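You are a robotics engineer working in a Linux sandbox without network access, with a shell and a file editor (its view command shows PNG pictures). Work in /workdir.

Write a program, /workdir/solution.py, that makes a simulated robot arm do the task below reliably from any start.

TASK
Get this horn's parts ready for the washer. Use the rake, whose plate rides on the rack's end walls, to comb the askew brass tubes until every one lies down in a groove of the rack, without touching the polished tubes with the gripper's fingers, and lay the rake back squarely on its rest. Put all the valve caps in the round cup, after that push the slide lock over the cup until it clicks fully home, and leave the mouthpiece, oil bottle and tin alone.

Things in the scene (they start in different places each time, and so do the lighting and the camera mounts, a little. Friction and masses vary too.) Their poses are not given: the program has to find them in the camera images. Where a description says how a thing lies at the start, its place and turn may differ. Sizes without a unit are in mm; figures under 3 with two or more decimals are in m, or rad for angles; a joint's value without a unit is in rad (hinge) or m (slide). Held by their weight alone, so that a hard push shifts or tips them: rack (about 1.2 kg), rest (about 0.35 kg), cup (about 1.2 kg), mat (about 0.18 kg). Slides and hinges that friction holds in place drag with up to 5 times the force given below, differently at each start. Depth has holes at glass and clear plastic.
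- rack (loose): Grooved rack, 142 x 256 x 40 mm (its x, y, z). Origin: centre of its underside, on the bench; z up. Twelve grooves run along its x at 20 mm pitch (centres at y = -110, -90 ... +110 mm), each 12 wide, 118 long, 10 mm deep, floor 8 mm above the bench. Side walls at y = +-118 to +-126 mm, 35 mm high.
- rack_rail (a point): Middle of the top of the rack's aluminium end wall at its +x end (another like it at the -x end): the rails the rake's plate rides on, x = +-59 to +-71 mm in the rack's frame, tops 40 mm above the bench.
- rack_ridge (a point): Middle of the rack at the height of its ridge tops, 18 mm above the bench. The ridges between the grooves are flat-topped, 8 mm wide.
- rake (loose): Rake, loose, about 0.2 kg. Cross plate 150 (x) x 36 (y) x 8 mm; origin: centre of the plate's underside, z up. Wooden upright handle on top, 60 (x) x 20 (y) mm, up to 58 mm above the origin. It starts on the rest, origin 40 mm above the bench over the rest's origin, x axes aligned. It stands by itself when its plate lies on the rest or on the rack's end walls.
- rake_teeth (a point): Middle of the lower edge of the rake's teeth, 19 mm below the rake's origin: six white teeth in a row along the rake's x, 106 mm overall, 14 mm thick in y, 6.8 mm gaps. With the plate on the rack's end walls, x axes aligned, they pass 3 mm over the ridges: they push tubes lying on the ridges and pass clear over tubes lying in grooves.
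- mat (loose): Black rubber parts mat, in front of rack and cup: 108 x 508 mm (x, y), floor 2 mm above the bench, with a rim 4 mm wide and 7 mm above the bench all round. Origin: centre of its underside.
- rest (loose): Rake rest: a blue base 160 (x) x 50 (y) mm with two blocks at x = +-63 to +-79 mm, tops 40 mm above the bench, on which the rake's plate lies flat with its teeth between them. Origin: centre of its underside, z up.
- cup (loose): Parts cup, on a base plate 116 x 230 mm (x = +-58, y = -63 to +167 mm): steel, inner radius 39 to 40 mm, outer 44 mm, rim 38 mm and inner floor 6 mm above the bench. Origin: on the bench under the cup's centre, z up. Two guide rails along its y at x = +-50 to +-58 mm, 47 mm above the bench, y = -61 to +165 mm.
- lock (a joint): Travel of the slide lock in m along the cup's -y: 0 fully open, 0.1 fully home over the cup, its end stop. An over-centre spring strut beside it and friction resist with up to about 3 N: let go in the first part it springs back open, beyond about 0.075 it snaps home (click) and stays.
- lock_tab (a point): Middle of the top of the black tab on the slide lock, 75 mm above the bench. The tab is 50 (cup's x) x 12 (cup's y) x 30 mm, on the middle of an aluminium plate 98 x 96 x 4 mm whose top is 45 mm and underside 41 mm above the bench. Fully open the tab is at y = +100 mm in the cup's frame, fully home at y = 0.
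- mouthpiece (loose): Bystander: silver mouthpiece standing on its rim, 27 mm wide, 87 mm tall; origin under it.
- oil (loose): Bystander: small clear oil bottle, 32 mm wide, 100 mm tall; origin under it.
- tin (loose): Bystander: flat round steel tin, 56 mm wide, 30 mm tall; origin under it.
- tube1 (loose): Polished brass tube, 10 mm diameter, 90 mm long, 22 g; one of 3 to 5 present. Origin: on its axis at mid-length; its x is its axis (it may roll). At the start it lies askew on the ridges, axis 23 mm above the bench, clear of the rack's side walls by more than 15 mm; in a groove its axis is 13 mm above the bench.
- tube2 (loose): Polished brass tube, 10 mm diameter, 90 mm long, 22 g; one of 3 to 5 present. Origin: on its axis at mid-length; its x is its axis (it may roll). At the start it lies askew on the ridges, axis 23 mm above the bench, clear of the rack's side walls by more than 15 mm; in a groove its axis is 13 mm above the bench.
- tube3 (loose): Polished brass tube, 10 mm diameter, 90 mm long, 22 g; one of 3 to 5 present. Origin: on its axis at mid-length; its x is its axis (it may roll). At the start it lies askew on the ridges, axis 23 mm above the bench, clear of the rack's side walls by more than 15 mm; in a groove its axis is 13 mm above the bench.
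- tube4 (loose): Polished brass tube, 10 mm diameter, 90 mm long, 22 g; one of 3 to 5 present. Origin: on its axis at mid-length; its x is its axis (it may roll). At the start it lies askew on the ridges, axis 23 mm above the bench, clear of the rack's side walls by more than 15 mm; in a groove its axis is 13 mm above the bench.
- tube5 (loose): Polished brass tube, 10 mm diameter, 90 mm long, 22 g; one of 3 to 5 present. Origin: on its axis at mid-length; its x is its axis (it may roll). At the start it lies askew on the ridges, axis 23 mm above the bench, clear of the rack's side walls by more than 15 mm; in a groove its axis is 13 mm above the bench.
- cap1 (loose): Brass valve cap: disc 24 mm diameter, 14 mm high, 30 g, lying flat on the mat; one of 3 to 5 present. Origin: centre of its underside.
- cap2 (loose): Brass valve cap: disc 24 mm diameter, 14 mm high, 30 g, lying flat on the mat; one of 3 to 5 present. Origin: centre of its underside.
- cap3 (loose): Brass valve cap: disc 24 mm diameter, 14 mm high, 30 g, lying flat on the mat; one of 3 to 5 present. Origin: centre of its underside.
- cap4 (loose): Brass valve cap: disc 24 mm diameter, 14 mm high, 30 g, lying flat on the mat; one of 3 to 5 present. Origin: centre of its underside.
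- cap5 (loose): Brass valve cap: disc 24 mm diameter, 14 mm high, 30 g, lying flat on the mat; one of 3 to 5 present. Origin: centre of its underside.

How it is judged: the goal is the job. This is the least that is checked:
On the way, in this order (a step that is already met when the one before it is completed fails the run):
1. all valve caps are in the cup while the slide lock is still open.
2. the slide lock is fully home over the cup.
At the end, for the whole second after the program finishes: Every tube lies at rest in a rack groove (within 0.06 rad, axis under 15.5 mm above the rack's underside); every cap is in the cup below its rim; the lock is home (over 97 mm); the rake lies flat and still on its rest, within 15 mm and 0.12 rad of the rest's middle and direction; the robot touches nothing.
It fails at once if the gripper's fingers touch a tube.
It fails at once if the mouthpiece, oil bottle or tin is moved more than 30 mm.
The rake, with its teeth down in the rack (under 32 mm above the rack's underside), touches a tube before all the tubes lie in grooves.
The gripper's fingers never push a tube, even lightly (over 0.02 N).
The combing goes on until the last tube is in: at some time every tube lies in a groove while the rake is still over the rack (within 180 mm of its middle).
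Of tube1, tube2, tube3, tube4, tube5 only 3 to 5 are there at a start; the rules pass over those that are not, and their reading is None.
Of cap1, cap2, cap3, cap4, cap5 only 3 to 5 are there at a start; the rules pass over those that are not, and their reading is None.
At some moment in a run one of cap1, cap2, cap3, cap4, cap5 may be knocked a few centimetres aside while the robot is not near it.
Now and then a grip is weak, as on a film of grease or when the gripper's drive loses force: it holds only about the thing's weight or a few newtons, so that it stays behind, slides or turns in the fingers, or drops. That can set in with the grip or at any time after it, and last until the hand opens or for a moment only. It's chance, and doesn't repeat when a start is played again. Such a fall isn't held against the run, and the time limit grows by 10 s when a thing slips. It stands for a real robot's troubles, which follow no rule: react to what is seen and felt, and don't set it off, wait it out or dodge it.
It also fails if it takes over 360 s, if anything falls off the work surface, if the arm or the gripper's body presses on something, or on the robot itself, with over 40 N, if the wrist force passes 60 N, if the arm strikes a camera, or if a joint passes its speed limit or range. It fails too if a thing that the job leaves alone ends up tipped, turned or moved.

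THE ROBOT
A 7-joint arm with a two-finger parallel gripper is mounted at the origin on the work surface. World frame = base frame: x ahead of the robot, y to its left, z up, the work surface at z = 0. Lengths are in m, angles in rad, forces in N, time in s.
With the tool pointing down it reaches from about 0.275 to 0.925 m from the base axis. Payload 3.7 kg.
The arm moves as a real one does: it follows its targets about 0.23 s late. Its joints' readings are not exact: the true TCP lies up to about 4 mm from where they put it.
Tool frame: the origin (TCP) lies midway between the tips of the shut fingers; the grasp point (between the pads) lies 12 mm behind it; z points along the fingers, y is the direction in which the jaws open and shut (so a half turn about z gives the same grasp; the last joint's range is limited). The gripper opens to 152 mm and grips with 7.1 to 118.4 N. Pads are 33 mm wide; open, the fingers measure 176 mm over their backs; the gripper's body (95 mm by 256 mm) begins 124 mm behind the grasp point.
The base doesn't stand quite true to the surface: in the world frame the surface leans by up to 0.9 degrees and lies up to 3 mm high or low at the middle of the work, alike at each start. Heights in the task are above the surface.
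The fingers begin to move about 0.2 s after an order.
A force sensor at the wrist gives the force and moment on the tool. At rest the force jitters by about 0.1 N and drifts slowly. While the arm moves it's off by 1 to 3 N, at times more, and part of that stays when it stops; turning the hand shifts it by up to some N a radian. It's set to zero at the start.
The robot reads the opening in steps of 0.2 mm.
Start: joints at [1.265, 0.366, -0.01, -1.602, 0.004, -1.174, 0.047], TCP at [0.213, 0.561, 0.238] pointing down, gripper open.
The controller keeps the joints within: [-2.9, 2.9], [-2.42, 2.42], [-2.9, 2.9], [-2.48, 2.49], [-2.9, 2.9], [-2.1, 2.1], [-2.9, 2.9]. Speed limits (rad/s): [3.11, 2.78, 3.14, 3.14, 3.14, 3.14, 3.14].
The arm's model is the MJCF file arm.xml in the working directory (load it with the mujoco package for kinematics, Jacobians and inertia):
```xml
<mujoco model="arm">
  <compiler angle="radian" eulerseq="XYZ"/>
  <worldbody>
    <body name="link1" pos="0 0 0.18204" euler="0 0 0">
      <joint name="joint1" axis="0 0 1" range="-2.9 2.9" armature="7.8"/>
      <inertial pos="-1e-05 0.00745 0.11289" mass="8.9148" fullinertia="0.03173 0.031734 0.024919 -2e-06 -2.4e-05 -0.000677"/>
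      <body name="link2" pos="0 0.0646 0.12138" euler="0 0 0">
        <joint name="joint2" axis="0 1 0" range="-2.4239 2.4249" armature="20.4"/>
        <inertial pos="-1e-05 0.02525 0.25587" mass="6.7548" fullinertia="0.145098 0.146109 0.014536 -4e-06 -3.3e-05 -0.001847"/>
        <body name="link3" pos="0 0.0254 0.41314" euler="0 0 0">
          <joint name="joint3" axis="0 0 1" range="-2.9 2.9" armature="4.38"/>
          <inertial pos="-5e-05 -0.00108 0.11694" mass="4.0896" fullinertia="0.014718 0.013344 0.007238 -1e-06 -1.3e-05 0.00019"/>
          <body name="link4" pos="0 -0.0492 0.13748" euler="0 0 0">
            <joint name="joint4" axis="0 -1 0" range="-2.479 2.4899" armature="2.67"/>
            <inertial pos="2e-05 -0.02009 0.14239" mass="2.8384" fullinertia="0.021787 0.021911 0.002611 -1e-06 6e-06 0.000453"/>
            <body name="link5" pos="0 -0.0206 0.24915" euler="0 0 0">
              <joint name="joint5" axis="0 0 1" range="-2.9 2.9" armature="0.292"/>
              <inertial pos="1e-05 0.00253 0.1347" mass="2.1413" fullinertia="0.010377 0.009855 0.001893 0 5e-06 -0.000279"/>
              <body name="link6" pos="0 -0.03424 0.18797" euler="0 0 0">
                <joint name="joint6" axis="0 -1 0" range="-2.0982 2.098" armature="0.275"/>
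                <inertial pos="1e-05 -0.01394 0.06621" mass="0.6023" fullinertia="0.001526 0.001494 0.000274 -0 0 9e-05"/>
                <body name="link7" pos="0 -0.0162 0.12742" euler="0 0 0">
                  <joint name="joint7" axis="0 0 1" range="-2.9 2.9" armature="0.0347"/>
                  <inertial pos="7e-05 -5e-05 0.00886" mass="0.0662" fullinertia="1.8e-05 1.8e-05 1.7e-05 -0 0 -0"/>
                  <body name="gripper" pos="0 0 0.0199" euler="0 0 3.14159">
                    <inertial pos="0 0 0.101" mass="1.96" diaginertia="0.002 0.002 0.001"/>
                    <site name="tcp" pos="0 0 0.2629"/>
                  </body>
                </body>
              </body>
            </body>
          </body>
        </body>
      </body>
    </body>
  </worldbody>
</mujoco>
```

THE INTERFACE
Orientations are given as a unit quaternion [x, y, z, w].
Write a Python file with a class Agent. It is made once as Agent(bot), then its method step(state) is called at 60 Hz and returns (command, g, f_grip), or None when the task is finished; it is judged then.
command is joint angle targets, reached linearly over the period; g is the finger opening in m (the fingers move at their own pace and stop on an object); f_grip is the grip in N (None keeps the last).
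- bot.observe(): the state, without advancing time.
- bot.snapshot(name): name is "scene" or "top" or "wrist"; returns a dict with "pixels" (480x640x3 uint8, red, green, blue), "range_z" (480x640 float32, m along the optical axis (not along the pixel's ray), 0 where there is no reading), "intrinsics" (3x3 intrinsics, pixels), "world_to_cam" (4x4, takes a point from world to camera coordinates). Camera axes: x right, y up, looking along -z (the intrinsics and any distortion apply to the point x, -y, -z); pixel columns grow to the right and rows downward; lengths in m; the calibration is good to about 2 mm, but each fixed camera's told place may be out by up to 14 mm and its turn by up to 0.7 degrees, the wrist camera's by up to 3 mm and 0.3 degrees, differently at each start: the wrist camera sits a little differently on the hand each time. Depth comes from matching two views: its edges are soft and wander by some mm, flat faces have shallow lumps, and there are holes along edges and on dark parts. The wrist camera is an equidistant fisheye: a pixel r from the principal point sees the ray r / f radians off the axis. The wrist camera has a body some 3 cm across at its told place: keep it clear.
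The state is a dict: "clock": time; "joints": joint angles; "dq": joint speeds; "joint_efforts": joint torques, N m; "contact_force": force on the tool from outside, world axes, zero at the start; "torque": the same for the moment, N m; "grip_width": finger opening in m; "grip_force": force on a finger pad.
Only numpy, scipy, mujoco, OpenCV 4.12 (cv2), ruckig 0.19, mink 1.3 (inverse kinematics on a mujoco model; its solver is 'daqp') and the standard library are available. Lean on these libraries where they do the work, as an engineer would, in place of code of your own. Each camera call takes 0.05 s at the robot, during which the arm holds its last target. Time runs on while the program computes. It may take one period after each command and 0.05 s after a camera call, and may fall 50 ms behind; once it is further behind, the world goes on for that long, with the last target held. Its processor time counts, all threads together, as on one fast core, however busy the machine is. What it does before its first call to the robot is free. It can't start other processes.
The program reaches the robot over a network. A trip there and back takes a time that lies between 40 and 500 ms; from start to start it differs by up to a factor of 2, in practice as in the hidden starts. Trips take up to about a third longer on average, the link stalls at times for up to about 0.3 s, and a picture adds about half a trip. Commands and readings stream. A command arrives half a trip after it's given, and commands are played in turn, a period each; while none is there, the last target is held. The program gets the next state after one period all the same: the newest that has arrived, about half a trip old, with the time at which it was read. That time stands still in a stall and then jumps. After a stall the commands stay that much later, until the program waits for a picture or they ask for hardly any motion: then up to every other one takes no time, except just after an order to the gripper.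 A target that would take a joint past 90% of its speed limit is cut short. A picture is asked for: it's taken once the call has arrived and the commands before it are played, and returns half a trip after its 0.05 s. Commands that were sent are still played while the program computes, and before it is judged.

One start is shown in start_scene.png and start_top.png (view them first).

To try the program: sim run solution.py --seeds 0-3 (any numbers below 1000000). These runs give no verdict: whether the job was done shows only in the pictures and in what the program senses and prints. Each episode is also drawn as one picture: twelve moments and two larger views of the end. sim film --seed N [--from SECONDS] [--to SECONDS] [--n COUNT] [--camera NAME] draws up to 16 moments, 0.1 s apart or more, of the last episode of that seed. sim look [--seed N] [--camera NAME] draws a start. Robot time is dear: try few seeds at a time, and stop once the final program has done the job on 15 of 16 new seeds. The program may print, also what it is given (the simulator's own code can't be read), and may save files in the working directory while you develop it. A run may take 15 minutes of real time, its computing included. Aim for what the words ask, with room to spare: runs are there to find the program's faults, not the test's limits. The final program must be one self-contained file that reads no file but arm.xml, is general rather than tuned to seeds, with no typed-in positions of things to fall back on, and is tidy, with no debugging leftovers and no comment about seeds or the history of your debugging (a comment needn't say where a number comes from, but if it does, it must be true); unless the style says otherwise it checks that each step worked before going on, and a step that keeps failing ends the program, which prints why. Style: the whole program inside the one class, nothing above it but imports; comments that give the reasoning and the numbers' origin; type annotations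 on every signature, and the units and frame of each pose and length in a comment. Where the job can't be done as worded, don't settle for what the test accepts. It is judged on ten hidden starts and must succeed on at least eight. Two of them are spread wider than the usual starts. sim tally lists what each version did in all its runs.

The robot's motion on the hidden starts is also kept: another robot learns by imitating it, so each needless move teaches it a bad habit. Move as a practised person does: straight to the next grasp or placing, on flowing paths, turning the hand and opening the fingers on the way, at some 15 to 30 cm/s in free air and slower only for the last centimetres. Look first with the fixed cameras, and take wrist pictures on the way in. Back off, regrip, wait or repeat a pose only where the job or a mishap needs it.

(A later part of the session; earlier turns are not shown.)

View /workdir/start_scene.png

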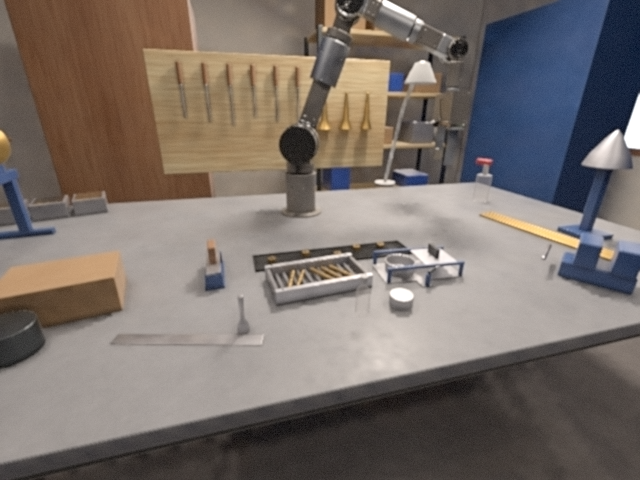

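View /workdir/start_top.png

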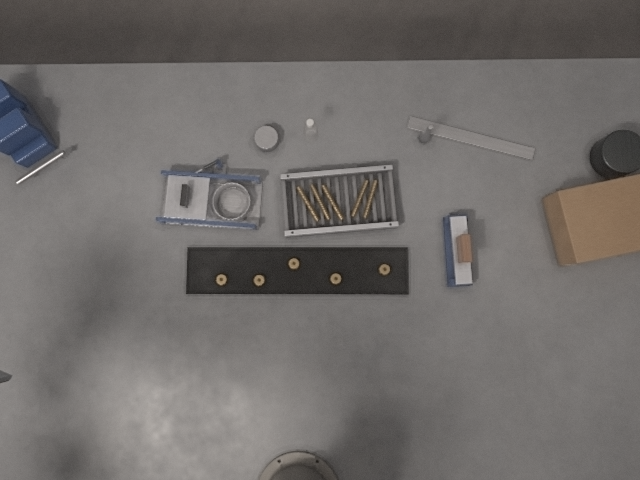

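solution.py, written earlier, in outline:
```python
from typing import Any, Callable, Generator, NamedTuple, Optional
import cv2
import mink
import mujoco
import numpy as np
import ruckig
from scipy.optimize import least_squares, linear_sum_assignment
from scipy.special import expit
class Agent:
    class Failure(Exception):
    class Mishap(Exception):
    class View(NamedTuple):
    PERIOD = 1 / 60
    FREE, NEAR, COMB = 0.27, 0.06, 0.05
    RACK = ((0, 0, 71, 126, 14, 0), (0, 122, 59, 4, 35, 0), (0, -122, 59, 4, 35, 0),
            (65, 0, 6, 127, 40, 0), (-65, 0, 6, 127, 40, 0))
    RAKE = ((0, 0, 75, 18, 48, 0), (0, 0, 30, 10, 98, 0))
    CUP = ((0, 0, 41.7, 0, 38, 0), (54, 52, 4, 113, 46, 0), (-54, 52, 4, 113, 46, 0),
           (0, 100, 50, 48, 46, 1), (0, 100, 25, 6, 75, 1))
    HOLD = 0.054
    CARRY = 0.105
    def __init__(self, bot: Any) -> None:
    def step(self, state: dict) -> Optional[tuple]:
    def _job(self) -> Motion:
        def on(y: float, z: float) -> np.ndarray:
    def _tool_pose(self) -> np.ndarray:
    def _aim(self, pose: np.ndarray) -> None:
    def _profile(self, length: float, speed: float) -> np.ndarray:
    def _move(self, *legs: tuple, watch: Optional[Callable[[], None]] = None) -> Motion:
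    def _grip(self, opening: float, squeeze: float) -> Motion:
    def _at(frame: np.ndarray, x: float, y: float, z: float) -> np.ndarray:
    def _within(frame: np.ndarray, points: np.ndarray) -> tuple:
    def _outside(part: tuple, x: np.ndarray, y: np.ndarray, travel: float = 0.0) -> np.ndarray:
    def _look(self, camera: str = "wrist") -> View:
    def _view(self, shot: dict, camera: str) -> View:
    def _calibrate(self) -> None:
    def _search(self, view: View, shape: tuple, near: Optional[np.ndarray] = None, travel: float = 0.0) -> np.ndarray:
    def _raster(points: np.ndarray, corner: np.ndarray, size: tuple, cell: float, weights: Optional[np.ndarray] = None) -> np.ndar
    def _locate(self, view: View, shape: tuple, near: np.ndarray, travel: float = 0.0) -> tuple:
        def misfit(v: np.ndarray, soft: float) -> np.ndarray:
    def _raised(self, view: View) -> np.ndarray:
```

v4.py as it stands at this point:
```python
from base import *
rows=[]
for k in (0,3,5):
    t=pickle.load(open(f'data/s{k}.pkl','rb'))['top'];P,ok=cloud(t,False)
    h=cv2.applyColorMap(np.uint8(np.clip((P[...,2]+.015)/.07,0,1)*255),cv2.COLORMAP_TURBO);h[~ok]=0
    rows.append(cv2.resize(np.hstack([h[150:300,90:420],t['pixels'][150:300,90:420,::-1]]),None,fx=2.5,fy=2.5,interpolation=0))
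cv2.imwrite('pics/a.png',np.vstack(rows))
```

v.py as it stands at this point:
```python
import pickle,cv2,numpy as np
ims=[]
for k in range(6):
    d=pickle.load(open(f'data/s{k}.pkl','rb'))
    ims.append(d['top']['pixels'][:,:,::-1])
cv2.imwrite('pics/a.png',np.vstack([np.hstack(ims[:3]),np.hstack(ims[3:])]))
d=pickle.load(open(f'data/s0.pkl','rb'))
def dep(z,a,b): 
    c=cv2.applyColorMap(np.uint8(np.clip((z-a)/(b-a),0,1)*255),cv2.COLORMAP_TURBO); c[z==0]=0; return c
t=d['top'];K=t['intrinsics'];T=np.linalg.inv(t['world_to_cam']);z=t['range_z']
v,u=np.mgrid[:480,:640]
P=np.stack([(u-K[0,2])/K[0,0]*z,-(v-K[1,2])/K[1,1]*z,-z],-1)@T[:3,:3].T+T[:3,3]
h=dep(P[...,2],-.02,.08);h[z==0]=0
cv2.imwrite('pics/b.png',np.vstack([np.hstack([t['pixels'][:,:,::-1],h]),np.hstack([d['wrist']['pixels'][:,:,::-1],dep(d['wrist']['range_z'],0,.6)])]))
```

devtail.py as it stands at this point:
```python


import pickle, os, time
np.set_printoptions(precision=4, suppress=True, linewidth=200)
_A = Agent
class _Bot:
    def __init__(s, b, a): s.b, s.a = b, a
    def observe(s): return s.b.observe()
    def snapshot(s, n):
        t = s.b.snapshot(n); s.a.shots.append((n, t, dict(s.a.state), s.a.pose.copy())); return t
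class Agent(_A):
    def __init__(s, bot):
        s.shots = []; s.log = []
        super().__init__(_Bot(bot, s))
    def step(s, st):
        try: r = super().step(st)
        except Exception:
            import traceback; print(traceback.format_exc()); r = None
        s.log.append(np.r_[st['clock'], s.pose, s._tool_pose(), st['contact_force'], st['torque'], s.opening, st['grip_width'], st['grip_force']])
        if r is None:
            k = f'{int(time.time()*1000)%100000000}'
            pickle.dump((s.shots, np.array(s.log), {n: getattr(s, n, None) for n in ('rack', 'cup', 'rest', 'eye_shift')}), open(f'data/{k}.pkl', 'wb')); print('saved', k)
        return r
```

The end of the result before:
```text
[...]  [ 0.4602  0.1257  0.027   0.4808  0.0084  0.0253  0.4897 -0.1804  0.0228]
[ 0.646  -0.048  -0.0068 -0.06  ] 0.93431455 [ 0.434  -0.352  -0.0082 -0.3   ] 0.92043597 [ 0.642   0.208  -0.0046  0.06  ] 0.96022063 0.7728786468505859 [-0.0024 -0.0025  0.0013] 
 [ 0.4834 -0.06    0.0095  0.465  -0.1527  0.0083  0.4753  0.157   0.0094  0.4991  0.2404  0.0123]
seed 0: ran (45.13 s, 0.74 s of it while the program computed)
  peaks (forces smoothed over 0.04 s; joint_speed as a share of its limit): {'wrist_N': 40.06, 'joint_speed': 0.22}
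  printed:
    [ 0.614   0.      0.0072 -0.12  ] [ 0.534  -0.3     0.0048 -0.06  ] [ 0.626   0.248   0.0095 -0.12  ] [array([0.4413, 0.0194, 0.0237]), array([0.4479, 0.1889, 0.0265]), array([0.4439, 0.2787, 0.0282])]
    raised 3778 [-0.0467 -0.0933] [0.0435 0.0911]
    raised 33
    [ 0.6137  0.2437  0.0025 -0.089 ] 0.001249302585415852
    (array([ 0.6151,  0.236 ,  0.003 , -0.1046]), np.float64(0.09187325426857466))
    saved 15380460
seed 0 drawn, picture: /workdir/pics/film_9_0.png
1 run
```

```bash
cd /workdir; cat > show.py <<'E'
import pickle,sys,cv2,numpy as np
from solution import Agent
shots,L,X=pickle.load(open(f'data/{sys.argv[1]}.pkl','rb'))
ims=[]
for i,(n,t,st,p) in enumerate(shots):
    if i<2: continue
    im=t['pixels'][20:350,:,::-1].copy();cv2.putText(im,f"{i} t={st['clock']:.1f}",(5,20),0,.6,(0,255,255),2);ims.append(im)
while len(ims)%3: ims.append(ims[0]*0)
cv2.imwrite('pics/a.png',np.vstack([np.hstack(ims[i:i+3]) for i in range(0,len(ims),3)]))
# plot
t=L[:,0];W=1900;t0=float(sys.argv[2]) if len(sys.argv)>2 else 0;t1=float(sys.argv[3]) if len(sys.argv)>3 else t[-1]
def panel(ys,lo,hi,name,step):
    im=np.full((230,W,3),255,np.uint8);X=lambda t:((t-t0)/(t1-t0)*(W-1)).astype(int);Y=lambda y:np.int32((hi-y)/(hi-lo)*229)
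    for s in np.arange(int(t0),t1): cv2.line(im,(X(s),0),(X(s),229),(225,225,225));cv2.putText(im,str(int(s)),(X(s),225),0,.35,(0,0,0))
    for y in np.arange(lo,hi,step): cv2.line(im,(0,Y(y)),(W,Y(y)),(225,225,225) if y else (120,120,120));cv2.putText(im,str(y),(0,Y(y)),0,.35,(0,0,0))
    for y,c in zip(ys,[(0,0,255),(0,160,0),(255,0,0),(0,0,0)]): cv2.polylines(im,[np.c_[X(t),Y(y)].astype(np.int32)],False,c)
    cv2.putText(im,name,(40,12),0,.5,(0,0,0));cv2.line(im,(0,0),(W,0),(0,0,0));return im
sp=np.r_[0,np.linalg.norm(np.diff(L[:,1:4],axis=0),axis=1)*6000]
cv2.imwrite('pics/b.png',np.vstack([panel([L[:,3]*1e3,L[:,7]*1e3],0,140,'z',20),panel(list((L[:,5:8]-L[:,1:4]).T*1e3),-8,8,'err',2),panel(list(L[:,9:12].T),-20,40,'F',10),panel([L[:,15]*1e3,L[:,16]*1e3,L[:,17],sp],0,70,'grip/speed',10)]))
E
python show.py 15380460
```

View /workdir/pics/a.png

View /workdir/pics/b.png

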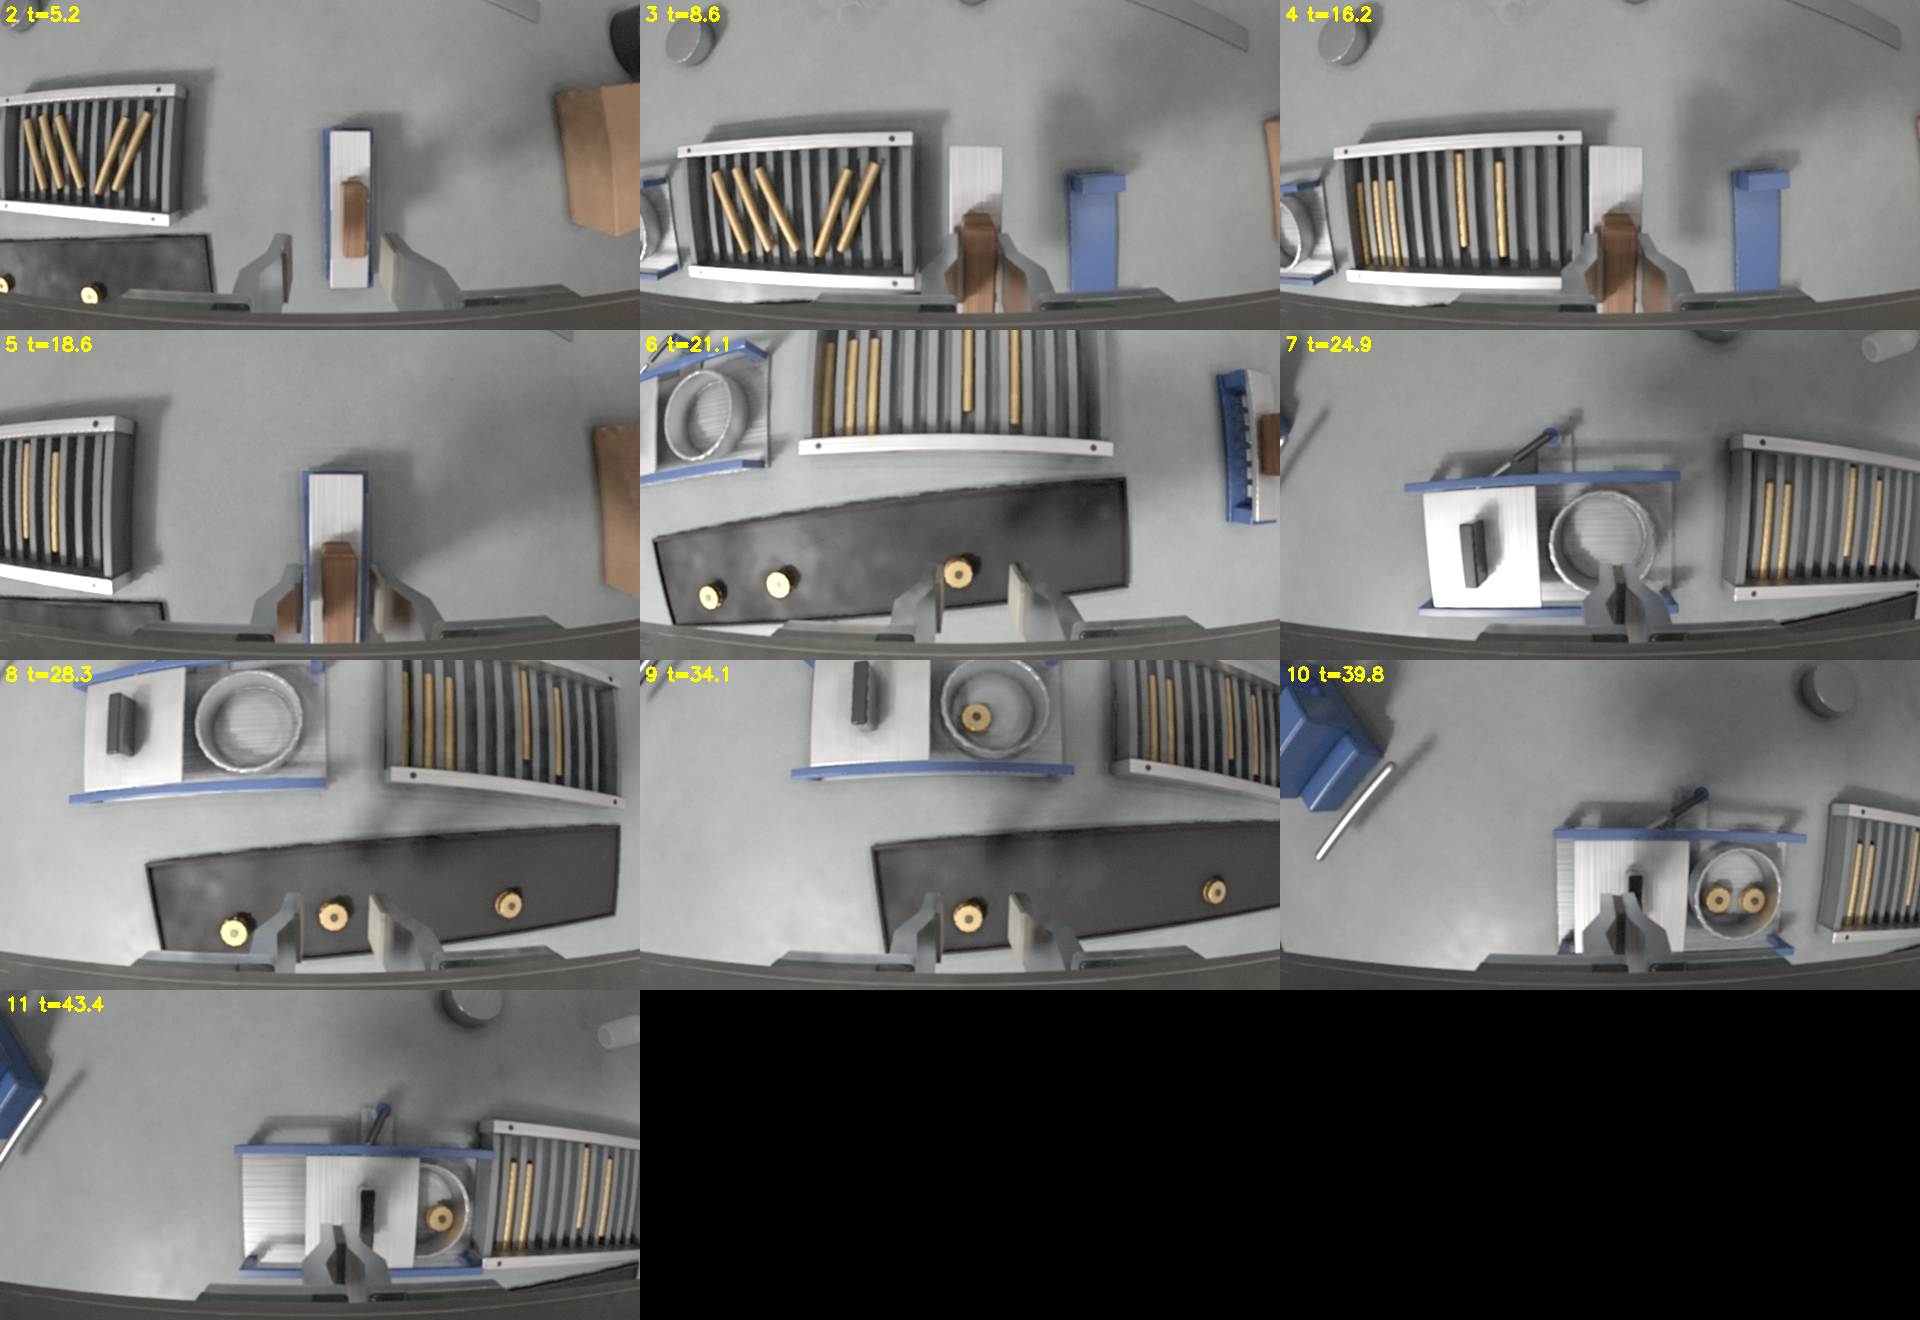

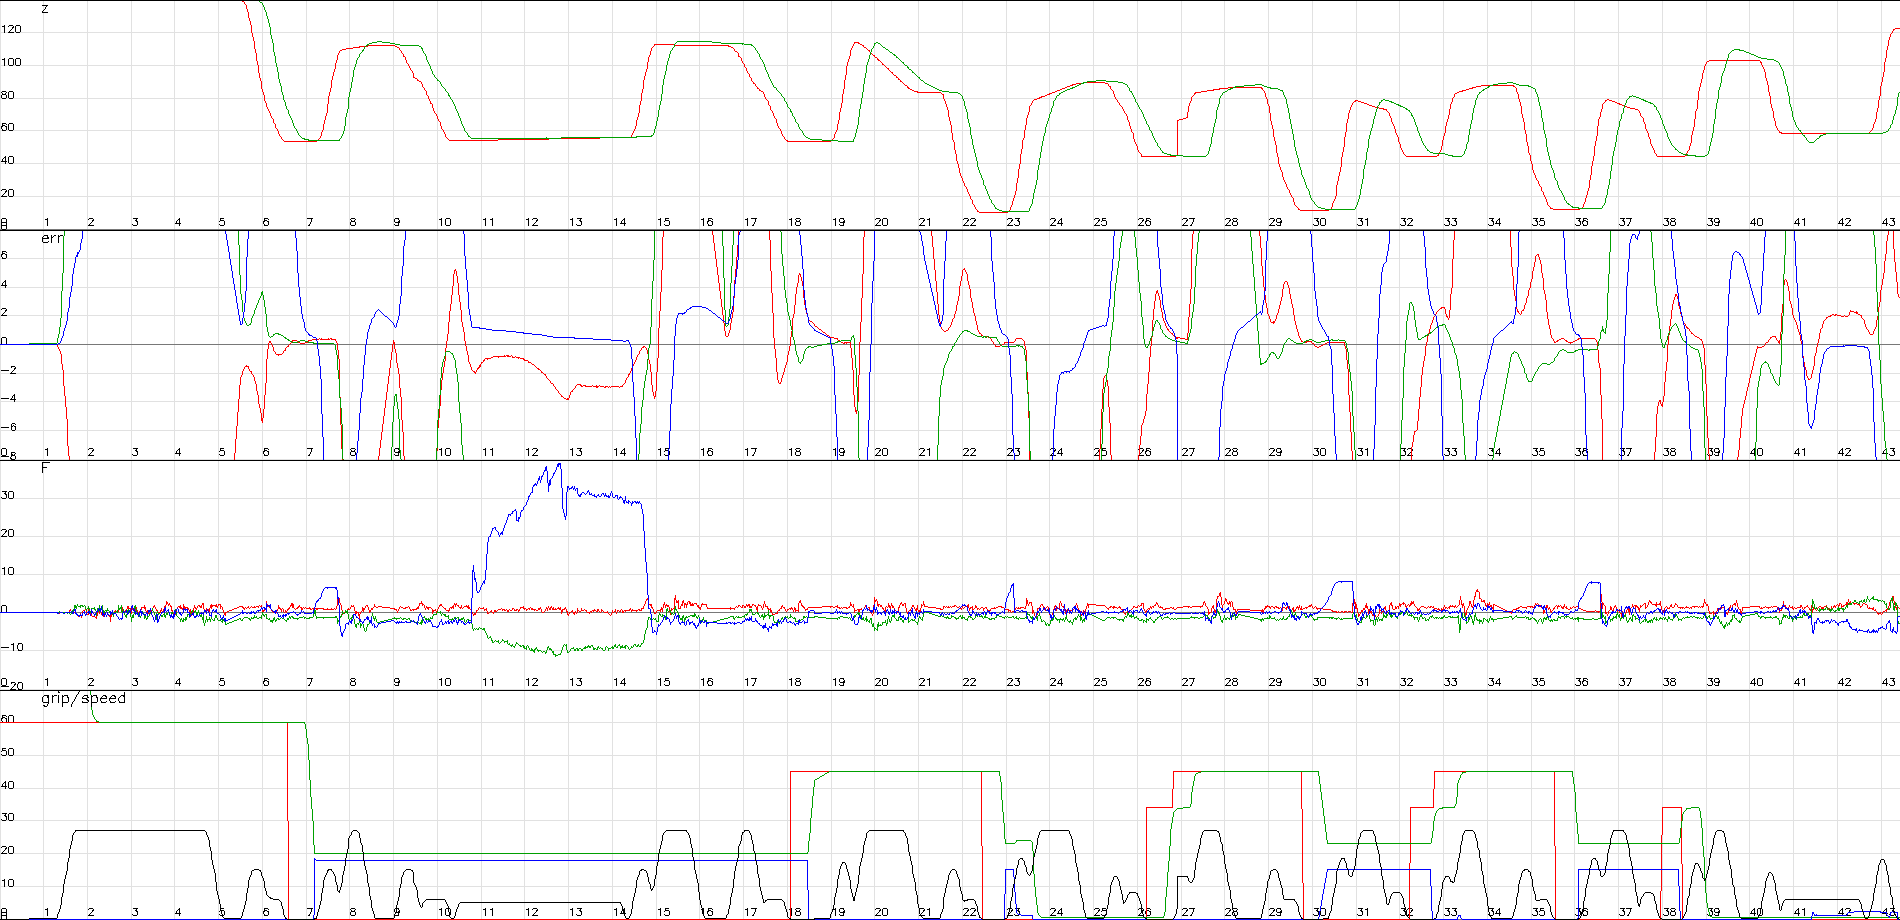

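```bash
cd /workdir; sim film --seed 0 --from 40 --to 45 --n 12 --camera wrist; python - <<'E'
import pickle,numpy as np
np.set_printoptions(precision=4,suppress=True,linewidth=200)
from solution import Agent
shots,L,X=pickle.load(open('data/15380460.pkl','rb'))
a=Agent(None);a.eye_shift=X['eye_shift'];print(X)
v=a._view(shots[11][1],'wrist')
for tr in(.04,.06,.08,.1): print(a._locate(v,a.CUP,X['cup'],tr),a.score,a.rms)
for i in (3,4,6):
    v=a._view(shots[i][1],'wrist');print(a._locate(v,a.RACK,X['rack']),a.score)
k=(L[:,0]>40)&(L[:,0]<43.5)
print(L[k][::6][:,[0,1,2,3,5,6,7,9,10,11,17]])
E
```

```text
picture: /workdir/pics/part_0_0.png
{'rack': array([ 0.6095, -0.0051,  0.002 , -0.1253]), 'cup': array([ 0.6137,  0.2437,  0.0025, -0.089 ]), 'rest': array([ 0.5301, -0.3028, -0.0004, -0.036 ]), 'eye_shift': array([-0.002 ,  0.0016, -0.0016])}
(array([ 0.6108,  0.1887,  0.0024, -0.0998]), np.float64(0.04441536206491378)) 0.7352493 0.25873051335211417
(array([ 0.6105,  0.1863,  0.0023, -0.0998]), np.float64(0.041972873093652205)) 0.80573046 0.2511122532324418
(array([ 0.6128,  0.2116,  0.0026, -0.1016]), np.float64(0.0673539711820073)) 0.8095394 0.30483657913079526
(array([ 0.6151,  0.236 ,  0.003 , -0.1046]), np.float64(0.09187325426857466)) 0.8047644 0.3105427753252506
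(array([ 0.6094, -0.0051,  0.002 , -0.1244]), np.float64(-1.6548991932477152e-16)) 0.8316618
(array([ 0.6114,  0.0107,  0.0022, -0.1253]), np.float64(-1.6546744091504362e-16)) 0.84840775
(array([ 0.6075, -0.0033,  0.0019, -0.1233]), np.float64(3.3319282049927616e-16)) 0.8506536
[[40.175   0.6263  0.3701  0.1031  0.6261  0.3668  0.1054  1.715  -0.3289  0.2986  0.    ]
 [40.275   0.6262  0.3702  0.1007  0.626   0.3687  0.1044  1.3961 -1.0598  0.3876  0.    ]
 [40.3833  0.626   0.3709  0.0916  0.6261  0.3696  0.1039  1.3656 -1.2266  0.1319  0.    ]
 [40.475   0.6257  0.3718  0.0778  0.6262  0.37    0.1037  1.3021 -1.2927  0.2443  0.    ]
 [40.575   0.6254  0.3727  0.0653  0.626   0.3702  0.1031  1.685  -0.9627  0.5506  0.    ]
 [40.675   0.6253  0.3729  0.0593  0.6254  0.3703  0.1008  0.0268 -3.073   0.4945  0.    ]
 [40.775   0.6249  0.3692  0.0585  0.6288  0.3733  0.095   2.2103 -1.3118  1.6106  0.    ]
 [40.875   0.6244  0.3632  0.0585  0.6284  0.3742  0.083   1.3733 -1.643   1.0141  0.    ]
 [40.9833  0.6238  0.3573  0.0585  0.626   0.3737  0.0695  1.0889 -2.2141 -1.462   0.    ]
 [41.0833  0.6233  0.3513  0.0585  0.6245  0.3728  0.0622  1.3981 -1.2078 -0.4418  0.    ]
 [41.175   0.6228  0.3453  0.0585  0.623   0.3717  0.0592  1.966  -1.1398  0.0009  0.    ]
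 [41.2833  0.6222  0.3393  0.0585  0.6204  0.3684  0.0554  1.7261 -0.856  -0.1574  0.    ]
 [41.375   0.6217  0.3334  0.0585  0.6193  0.3624  0.0528  0.5496 -1.3638 -0.7169  0.    ]
 [41.475   0.6212  0.3274  0.0585  0.6201  0.3557  0.0536  1.4685  1.1791 -3.2926  1.0642]
 [41.5833  0.6206  0.3214  0.0585  0.6211  0.3484  0.0561  1.5994  0.3539 -2.2071  1.1229]
 [41.6833  0.6201  0.3154  0.0585  0.6216  0.3418  0.0576  1.0787  0.5489 -2.5965  1.1391]
 [41.7833  0.6196  0.3095  0.0585  0.6215  0.3353  0.0583  1.1863  0.9026 -2.1794  1.1293]
 [41.875   0.619   0.3035  0.0585  0.6211  0.3297  0.0584  1.513   0.9446 -1.8501  1.1383]
 [41.9667  0.6185  0.2975  0.0585  0.6206  0.3241  0.0584  1.5281  0.46   -2.5744  1.1441]
 [42.0833  0.618   0.2915  0.0585  0.62    0.3171  0.0584  2.1489  1.1105 -2.2791  1.1459]
 [42.1833  0.6174  0.2856  0.0585  0.6194  0.3112  0.0584  2.1231  1.1134 -2.2455  1.1459]
 [42.275   0.6169  0.2796  0.0585  0.6191  0.306   0.0585  2.1026  2.3021 -3.5884  2.016 ]
 [42.3833  0.6164  0.2736  0.0585  0.6186  0.2997  0.0585  2.0788  3.0345 -4.3874  2.1447]
 [42.4833  0.6158  0.2676  0.0585  0.618   0.2937  0.0584  2.3724  2.3878 -4.6288  2.2245]
 [42.5833  0.6155  0.2632  0.0585  0.6173  0.2876  0.0584  2.0009  2.777  -4.7799  2.2589]
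 [42.6833  0.6154  0.2626  0.0585  0.6165  0.2815  0.0583  1.9437  4.1579 -5.1509  2.3527]
 [42.7833  0.6152  0.2629  0.0601  0.6159  0.275   0.0583  1.0137  3.6553 -5.1851  2.3207]
 [42.8833  0.6141  0.2644  0.0679  0.6154  0.2694  0.0584  0.2803  3.4807 -4.7824  2.2483]
 [42.9833  0.612   0.2671  0.0828  0.6152  0.2656  0.0586  0.0174  3.1848 -3.9701  2.1418]
 [43.0833  0.6095  0.2704  0.1003  0.6152  0.264   0.0589  0.3811  2.6146 -4.2704  2.0688]
 [43.175   0.6075  0.273   0.1145  0.6159  0.2639  0.0609  1.2852  0.7597 -2.6787  0.8496]
 [43.275   0.6066  0.2743  0.1214  0.6145  0.263   0.0667  4.2047  2.0298 -3.9324  2.1234]
 [43.3833  0.6064  0.2745  0.1225  0.6101  0.2611  0.0794  1.6587 -1.3147 -1.4649  0.    ]]
```

View /workdir/pics/part_0_0.png

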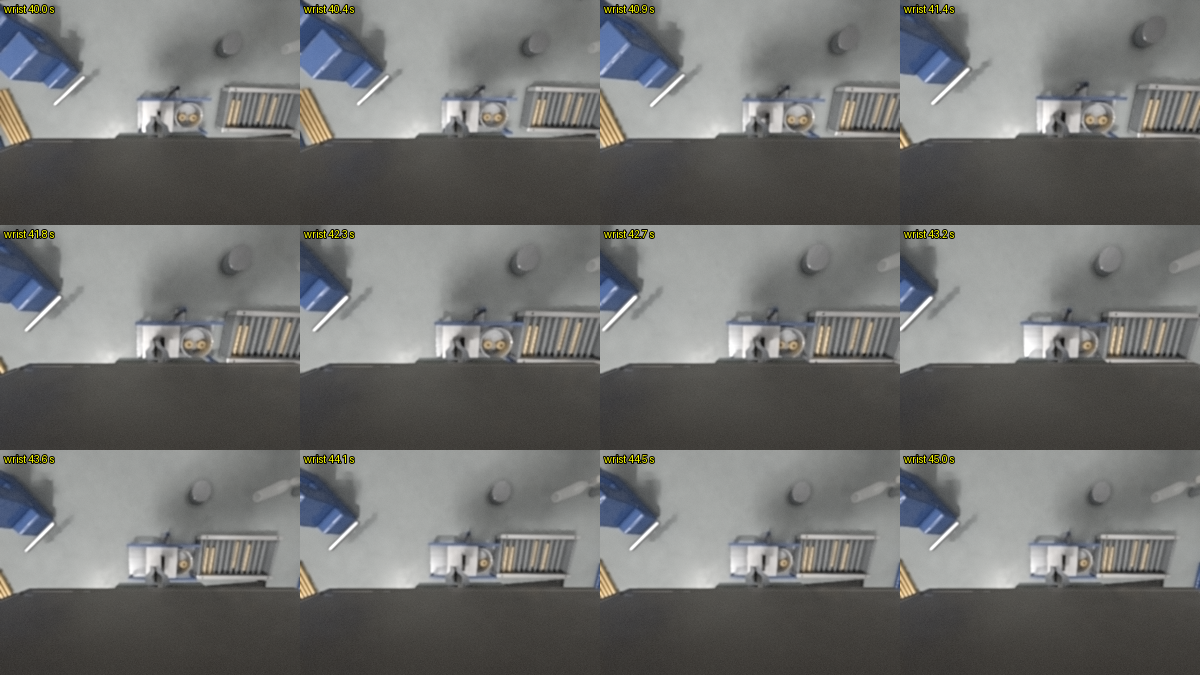

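```bash
cd /workdir; sim tally | tail -3; sed -i "s/st\['grip_width'\], st\['grip_force'\]\])/st['grip_width'], st['grip_force'], s.target.q, st['joints'], st['joint_efforts']])/" devtail.py
cat solution.py > dev.py; cat >> dev.py <<'E'

    def _job(self):
        self.target.update(self.state["joints"]); self.pose = self._tool_pose()
        top = self._look("top"); self._calibrate()
        r = self.rack = self._search(top, self.RACK)
        A = lambda x, y, z: self._at(r, x, y, z)
        def w(t):
            for _ in range(int(t*60)): yield
        yield from self._move((A(-.02, 0, .19), .27, 0)); self._look(); self._look(); self._look()
        for p, v in [(A(-.02, 0, .13), .15), (A(-.02, 0, .19), .15), (A(-.02, 0, .13), .06), (A(-.02, 0, .19), .27), (A(-.17, 0, .19), .27), (A(-.02, 0, .19), .27), (A(-.02, -.15, .19), .27), (A(-.02, 0, .19), .27)]:
            yield from self._move((p, v, 0)); yield from w(1.2)
        for p in (A(-.02, -.15, .19), A(-.02, 0, .19)):
            yield from self._move((p, .27, 0)); self._look(); self._look(); self._look()
E
cat devtail.py >> dev.py; sim run dev.py --seeds 2
```

```text
version 2, e1.py: 2 runs, on seeds 0-1; peak wrist force 3 N, highest fall 0 mm, largest shift of a thing to be left alone 0 mm
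version 3, dev.py: 1 runs, on seeds 0; peak wrist force 40 N, highest fall 20 mm, largest shift of a thing to be left alone 0 mm
The program as it stands hasn't run.
seed 2: ran (28.54 s, 0.21 s of it while the program computed)
  peaks (forces smoothed over 0.04 s; joint_speed as a share of its limit): {'wrist_N': 2.72, 'joint_speed': 0.19}
  printed:
    saved 15506429
seed 2 drawn, picture: /workdir/pics/film_10_2.png
1 run
```

```bash
cd /workdir; cat > id.py <<'E'
import pickle,numpy as np,cv2
np.set_printoptions(precision=4,suppress=True,linewidth=200)
from solution import Agent
shots,L,X=pickle.load(open('data/15506429.pkl','rb'))
a=Agent(None);a.eye_shift=X['eye_shift']
for n,s,st,p in shots[2:]:
    v=a._view(s,'wrist');print(v.eye,a._locate(v,a.RACK,X['rack'])[0],a.score)
t=L[:,0];W=1900;t0,t1=4,23
def panel(ys,lo,hi,name,step):
    im=np.full((200,W,3),255,np.uint8);X=lambda t:((t-t0)/(t1-t0)*(W-1)).astype(int);Y=lambda y:np.int32((hi-y)/(hi-lo)*199)
    for s in np.arange(int(t0),t1): cv2.line(im,(X(s),0),(X(s),229),(225,225,225));cv2.putText(im,str(int(s)),(X(s),195),0,.35,(0,0,0))
    for y in np.arange(lo,hi,step): cv2.line(im,(0,Y(y)),(W,Y(y)),(225,225,225) if y else (120,120,120));cv2.putText(im,str(y),(0,Y(y)),0,.35,(0,0,0))
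    for y,c in zip(ys,[(0,0,255),(0,160,0),(255,0,0),(0,0,0)]): cv2.polylines(im,[np.c_[X(t),Y(y)].astype(np.int32)],False,c)
    cv2.putText(im,name,(40,12),0,.5,(0,0,0));cv2.line(im,(0,0),(W,0),(0,0,0));return im
k=(t>6)&(t<22);P=[]
for j in (0,1,3,5):
    c,m=L[:,18+j],L[:,25+j]
    e=[(np.std((np.interp(t-d,t,c)-m)[k]),d) for d in np.arange(.2,.7,.005)];print(j,min(e));d=min(e)[1]
    cd=np.interp(t-d,t,c);P.append(panel([(m-cd)*1e3,np.r_[0,np.diff(np.interp(np.arange(len(t))-d*60,np.arange(len(t)),c))]*60*20],-16,16,f'j{j+1}',4))
P.append(panel([(L[:,5+i]-np.interp(t-d,t,L[:,1+i]))*1e3 for i in range(3)],-10,10,'xyz',2))
P.append(panel([L[:,33]-L[k,33].mean(),L[:,35]-L[k,35].mean(),L[:,32]],-30,30,'tau2,4,1',10))
cv2.imwrite('pics/b.png',np.vstack(P))
E
python id.py
```

View /workdir/pics/b.png

```text
[ 0.6601 -0.0797  0.4454] [ 0.6063 -0.1025 -0.0005 -0.1091] 0.86286986
[ 0.6718 -0.0943  0.4421] [ 0.6064 -0.1026 -0.0006 -0.1077] 0.85175323
[ 0.6725 -0.095   0.4417] [ 0.6065 -0.1028 -0.0006 -0.1095] 0.85518366
[ 0.6546 -0.2266  0.4447] [ 0.6073 -0.1043 -0.001  -0.1082] 0.8255658
[ 0.6548 -0.2427  0.4418] [ 0.6074 -0.1043 -0.001  -0.1101] 0.81693953
[ 0.6548 -0.2437  0.4416] [ 0.6074 -0.1042 -0.001  -0.1092] 0.8230302
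[ 0.672  -0.1128  0.4395] [ 0.6065 -0.1028 -0.0006 -0.1098] 0.8519573
[ 0.6723 -0.0973  0.4415] [ 0.6065 -0.1027 -0.0006 -0.1088] 0.858681
[ 0.6723 -0.0963  0.4417] [ 0.6064 -0.1027 -0.0006 -0.1079] 0.85402834
0 (np.float64(0.003183824181239807), np.float64(0.4950000000000003))
1 (np.float64(0.0034315688442263905), np.float64(0.5050000000000003))
3 (np.float64(0.004637091156938674), np.float64(0.5050000000000003))
5 (np.float64(0.00308640546803183), np.float64(0.5100000000000002))
```

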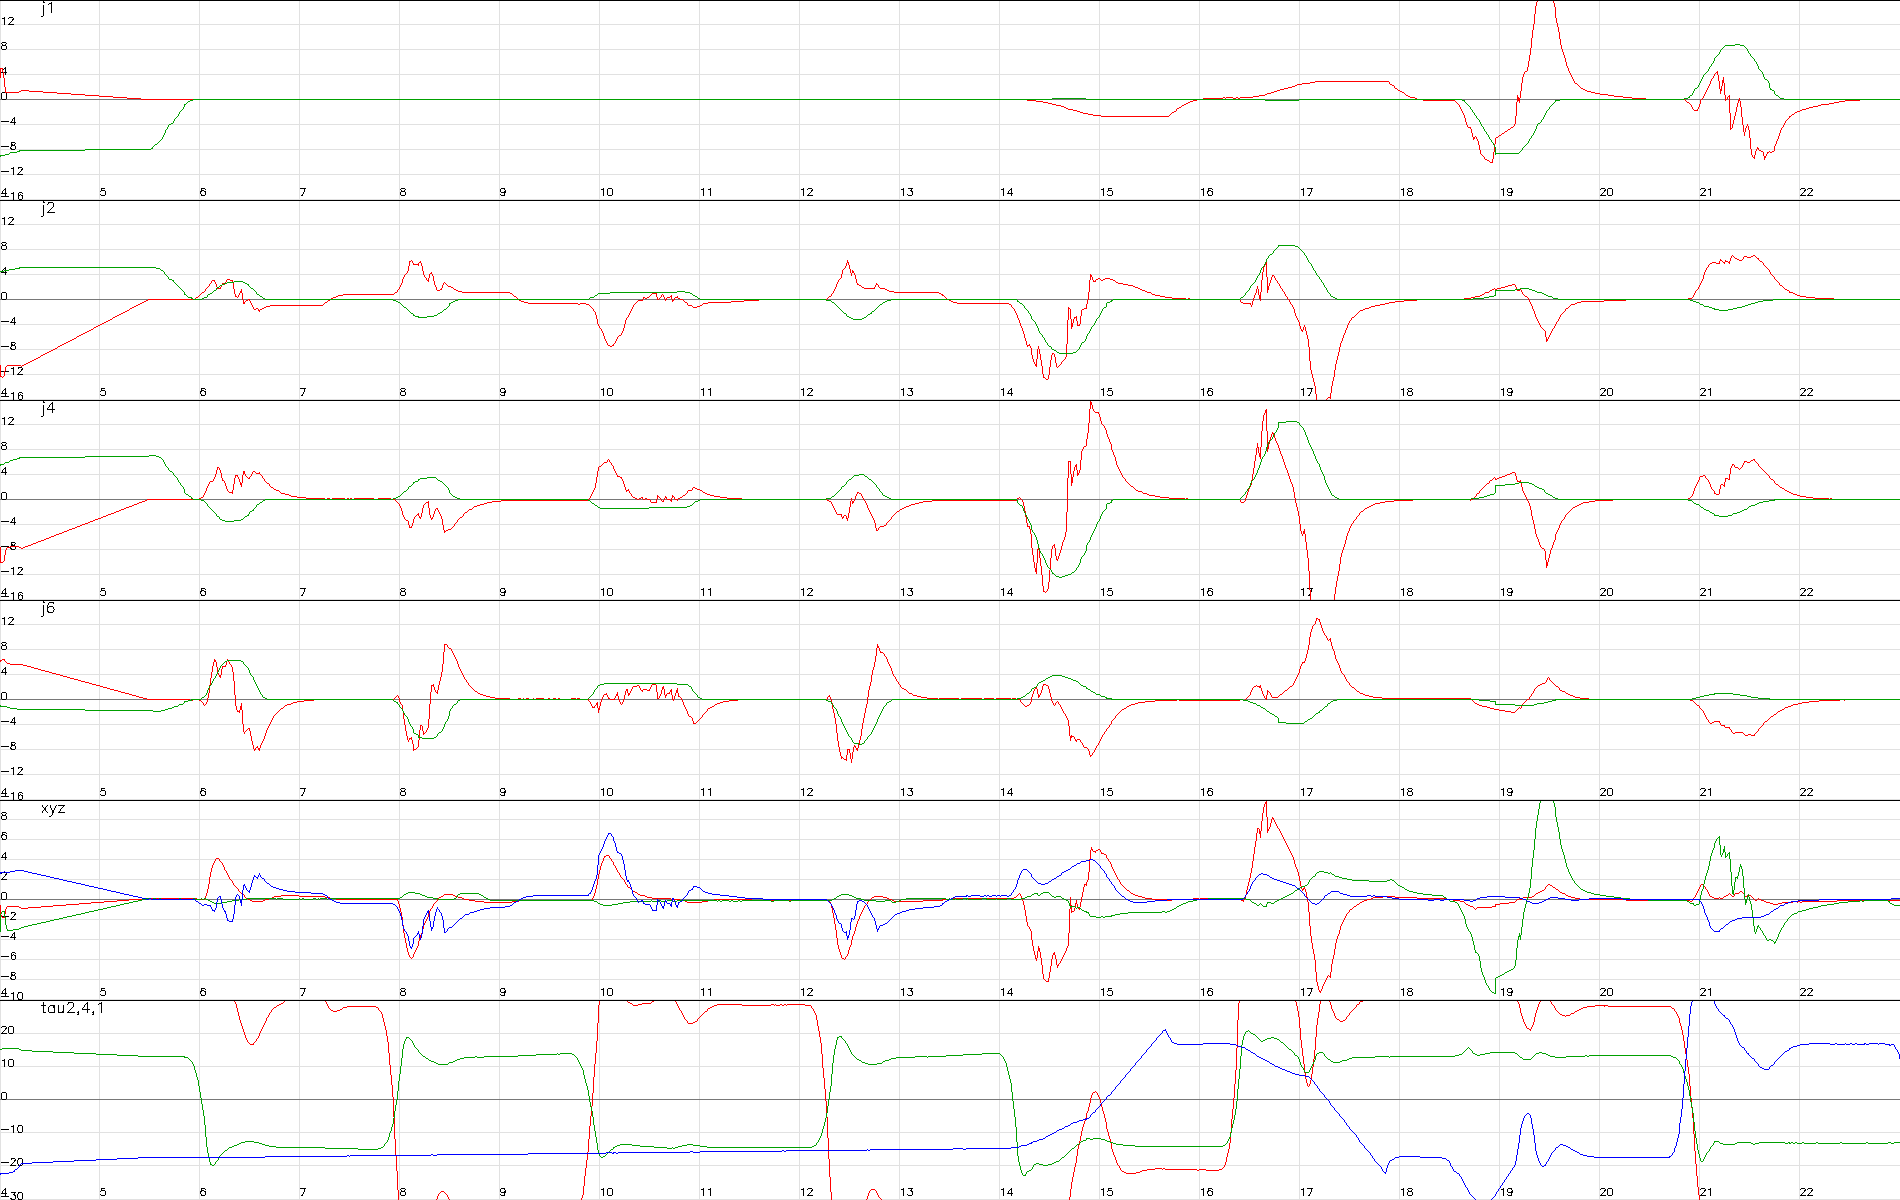

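```bash
cd /workdir; cat > combsim.py <<'E'
import mujoco,numpy as np,sys
from multiprocessing import Pool
def layout(r):
    while 1:
        n=r.integers(3,6);k=r.integers(1,n) if n==3 else r.choice([n//2,n-n//2]);sg=r.choice([-1,1])
        a=[sg*r.uniform(.3,.5)]*k+[-sg*r.uniform(.3,.5)]*(n-k);a=np.array(a)+r.normal(0,.03,n)
        y=[0]
        for i in range(1,n): y.append(y[-1]+(r.uniform(.018,.032) if i!=k else .045*(abs(np.sin(a[i]))+abs(np.sin(a[i-1])))+r.uniform(.012,.05)))
        y=np.array(y);y+=-y.mean()+r.uniform(-.025,.025)
        if (abs(y)+.045*abs(np.sin(a))+.005).max()<.103: return r.uniform(-.006,.006,n),y,a
def make(seed):
    r=np.random.default_rng(seed);x,y,a=layout(r);mu=r.uniform(.2,.6);typ=['cylinder','capsule'][seed%2]
    g='<geom type="box" size=".071 .126 .004" pos="0 0 .004"/>'
    for i in range(13): g+=f'<geom type="box" size=".059 .004 .005" pos="0 {-.12+.02*i} .013"/>'
    for s in(1,-1): g+=f'<geom type="box" size=".006 .126 .02" pos="{s*.065} 0 .02"/><geom type="box" size=".059 .004 .0175" pos="0 {s*.122} .0175"/>'
    t=''.join(f'<geom type="box" size=".006 .007 .0095" pos="{-.047+.0188*i} 0 -.0095"/>' for i in range(6))
    b=''.join(f'<body pos="{x[i]} {y[i]} .023" euler="0 0 {a[i]}"><freejoint/><geom type="{typ}" size=".005 {.045 if typ=="cylinder" else .04}" euler="0 1.5708 0" mass=".022" condim="6" friction="{mu} .001 .00005"/></body>' for i in range(len(x)))
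    m=mujoco.MjModel.from_xml_string(f'''<mujoco><compiler angle="radian"/><option timestep=".001" cone="elliptic" integrator="implicitfast"/><default><geom friction="{mu} .001 .00005" solref=".004 1"/></default><worldbody>{g}
    <body pos="{r.uniform(-.003,.003)} 0 0" euler="0 0 {r.normal(0,.008)}" gravcomp="1"><joint name="y" type="slide" axis="0 1 0" armature="2"/><joint name="z" type="slide" axis="0 0 1" armature="2"/>{t}<geom type="box" size=".075 .018 .004" pos="0 0 .004" mass=".2"/></body>{b}</worldbody>
    <actuator><position joint="y" kp="20000" kv="400" forcerange="-8 8"/><position joint="z" kp="20000" kv="400" forcerange="-20 20"/></actuator></mujoco>''')
    return m,r
def run(arg):
    seed,strat,v=arg;m,r=make(seed);d=mujoco.MjData(m);z0=.040+r.uniform(0,.0012);d.qpos[1]=d.ctrl[1]=.08;fm=[0]
    def go(y,z,v):
        a=d.ctrl.copy();n=int(np.hypot(y-a[0],z-a[1])/v*1000)+1
        for i in range(n):
            d.ctrl[:]=a+(np.array([y,z])-a)*(i+1)/n;mujoco.mj_step(m,d);fm.append(abs(d.actuator_force[0]) if n>300 and 100<i and z<.05 and a[1]<.05 else 0)
        mujoco.mj_step(m,d,150)
    def up():
        o=[]
        for b in range(2,m.nbody):
            ax=d.xmat[b].reshape(3,3)[:,0]
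            if d.xpos[b,2]>.0155 or abs(ax[0])<.998: e=.045*abs(ax[1])+.005;o.append((d.xpos[b,1]-e,d.xpos[b,1]+e,d.xpos[b,1]))
        return np.array(sorted(o))
    def stroke(s,end):
        u=up();e=(s*u[:,:2]).min();y=s*max(e-.012,(e-.118)/2)
        go(d.ctrl[0],.075,.3);go(y,.075,.5);go(y,z0,.2);go(s*end,z0,v)
    mujoco.mj_step(m,d,100);u=up()
    if strat[0]=='one': stroke(1,strat[1])
    if strat[0]=='best': stroke(1 if u[:,2].mean()<0 else -1,strat[1])
    if strat[0]=='two':
        gap=np.argmax(np.diff(u[:,2]));stroke(1,(u[gap,2]+u[gap+1,2])/2+strat[1]);
        if len(up()): stroke(-1,.085)
    go(d.ctrl[0],.075,.2)
    u=up();return len(u),(abs(u[:,:2]).max() if len(u) else 0),np.convolve(fm,np.ones(100)/100).max()
if __name__=='__main__':
  with Pool(4) as p:
    for st,v in [(('one',.085),.05),(('one',.095),.05),(('one',.095),.08),(('one',.095),.03),(('best',.095),.05),(('two',0.),.05),(('two',0.),.08)]:
        R=np.array(p.map(run,[(s,st,v) for s in range(120)]))
        print(st,v,'fail',(R[:,0]>0).mean(),(R[::2,0]>0).mean(),'cornered',(R[:,1]>.100).mean(),'jam>3N',(R[:,2]>3).mean(),flush=True)
E
time python combsim.py; python - <<'E'
import pickle,numpy as np
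np.set_printoptions(precision=4,suppress=True,linewidth=200)
shots,L,X=pickle.load(open('/workdir/data/15380460.pkl','rb'))
k=(L[:,0]>22.7)&(L[:,0]<23.9)
print(L[k][::3][:,[0,3,7,11,16,17]])
E
```

```text
('one', 0.085) 0.05 fail 0.7666666666666667 0.8 cornered 0.125 jam>3N 0.9916666666666667
('one', 0.095) 0.05 fail 0.7 0.75 cornered 0.06666666666666667 jam>3N 0.9916666666666667
('one', 0.095) 0.08 fail 0.7 0.75 cornered 0.058333333333333334 jam>3N 0.9916666666666667
('one', 0.095) 0.03 fail 0.6916666666666667 0.75 cornered 0.075 jam>3N 0.9833333333333333
('best', 0.095) 0.05 fail 0.9416666666666667 0.9666666666666667 cornered 0.05 jam>3N 1.0
('two', 0.0) 0.05 fail 0.7833333333333333 0.8166666666666667 cornered 0.15833333333333333 jam>3N 1.0
('two', 0.0) 0.08 fail 0.7583333333333333 0.75 cornered 0.14166666666666666 jam>3N 1.0
[[22.725   0.0101  0.0142 -0.3294  0.045   0.    ]
 [22.7667  0.0101  0.0128  0.1492  0.045   0.    ]
 [22.825   0.0101  0.0117 -0.359   0.045   0.    ]
 [22.8667  0.0101  0.0112 -0.1915  0.0434  0.    ]
 [22.925   0.0101  0.0109  0.2322  0.0343  0.    ]
 [22.9667  0.0101  0.0108 -0.0118  0.0259  0.    ]
 [23.025   0.0103  0.0107  4.2566  0.0231 15.0075]
 [23.075   0.0111  0.0107  5.3816  0.0231 15.0093]
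 [23.125   0.0135  0.0107  6.9973  0.0231 15.0123]
 [23.1667  0.0178  0.0107  7.7429  0.0231 15.014 ]
 [23.225   0.0242  0.0106  0.5452  0.0237  3.2876]
 [23.275   0.0322  0.0105  0.4767  0.0238  1.4021]
 [23.325   0.0412  0.0104  0.3838  0.0238  1.2333]
 [23.3667  0.0505  0.0104  0.6376  0.0238  1.2116]
 [23.4167  0.0592  0.0104  0.3449  0.0238  1.2072]
 [23.475   0.0668  0.0105 -0.1881  0.0238  1.2064]
 [23.525   0.0725  0.0113 -2.4619  0.0238  1.2035]
 [23.575   0.0763  0.0141 -2.2757  0.0237  1.1764]
 [23.625   0.0783  0.0193 -1.3658  0.0191  0.    ]
 [23.6667  0.0792  0.0252 -1.3398  0.0081  0.    ]
 [23.725   0.0797  0.0346  0.2927  0.0024  0.    ]
 [23.7667  0.0802  0.0415  0.9946  0.001   0.    ]
 [23.8167  0.0807  0.0494  0.3632  0.0005  0.    ]
 [23.875   0.0813  0.0575  1.2489  0.0005  0.    ]]

real	1m12.234s
user	4m31.721s
sys	0m0.109s
```

```bash
cd /workdir; sed -i 's/go(y,.075,.5);go(y,z0,.2)/d.qpos[0]=d.ctrl[0]=y;go(y,z0,.1)/; s/armature="2"/armature=".3"/g; s/kv="400"/kv="150"/g; s/if n>300 and 100<i and z<.05 and a\[1\]<.05/if 100<i and z<.05 and a[1]<.05/; s/range(120)/range(80)/' combsim.py; time python combsim.py
```

```text
('one', 0.085) 0.05 fail 0.325 0.25 cornered 0.2625 jam>3N 0.4125
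('one', 0.095) 0.05 fail 0.175 0.15 cornered 0.1375 jam>3N 0.325
('one', 0.095) 0.08 fail 0.1875 0.15 cornered 0.0875 jam>3N 0.2125
('one', 0.095) 0.03 fail 0.0875 0.1 cornered 0.0125 jam>3N 0.1875
('best', 0.095) 0.05 fail 0.1 0.125 cornered 0.0375 jam>3N 0.2375
('two', 0.0) 0.05 fail 0.075 0.1 cornered 0.0 jam>3N 0.2
('two', 0.0) 0.08 fail 0.1 0.075 cornered 0.0 jam>3N 0.2625

real	0m49.529s
user	3m5.496s
sys	0m0.079s
```

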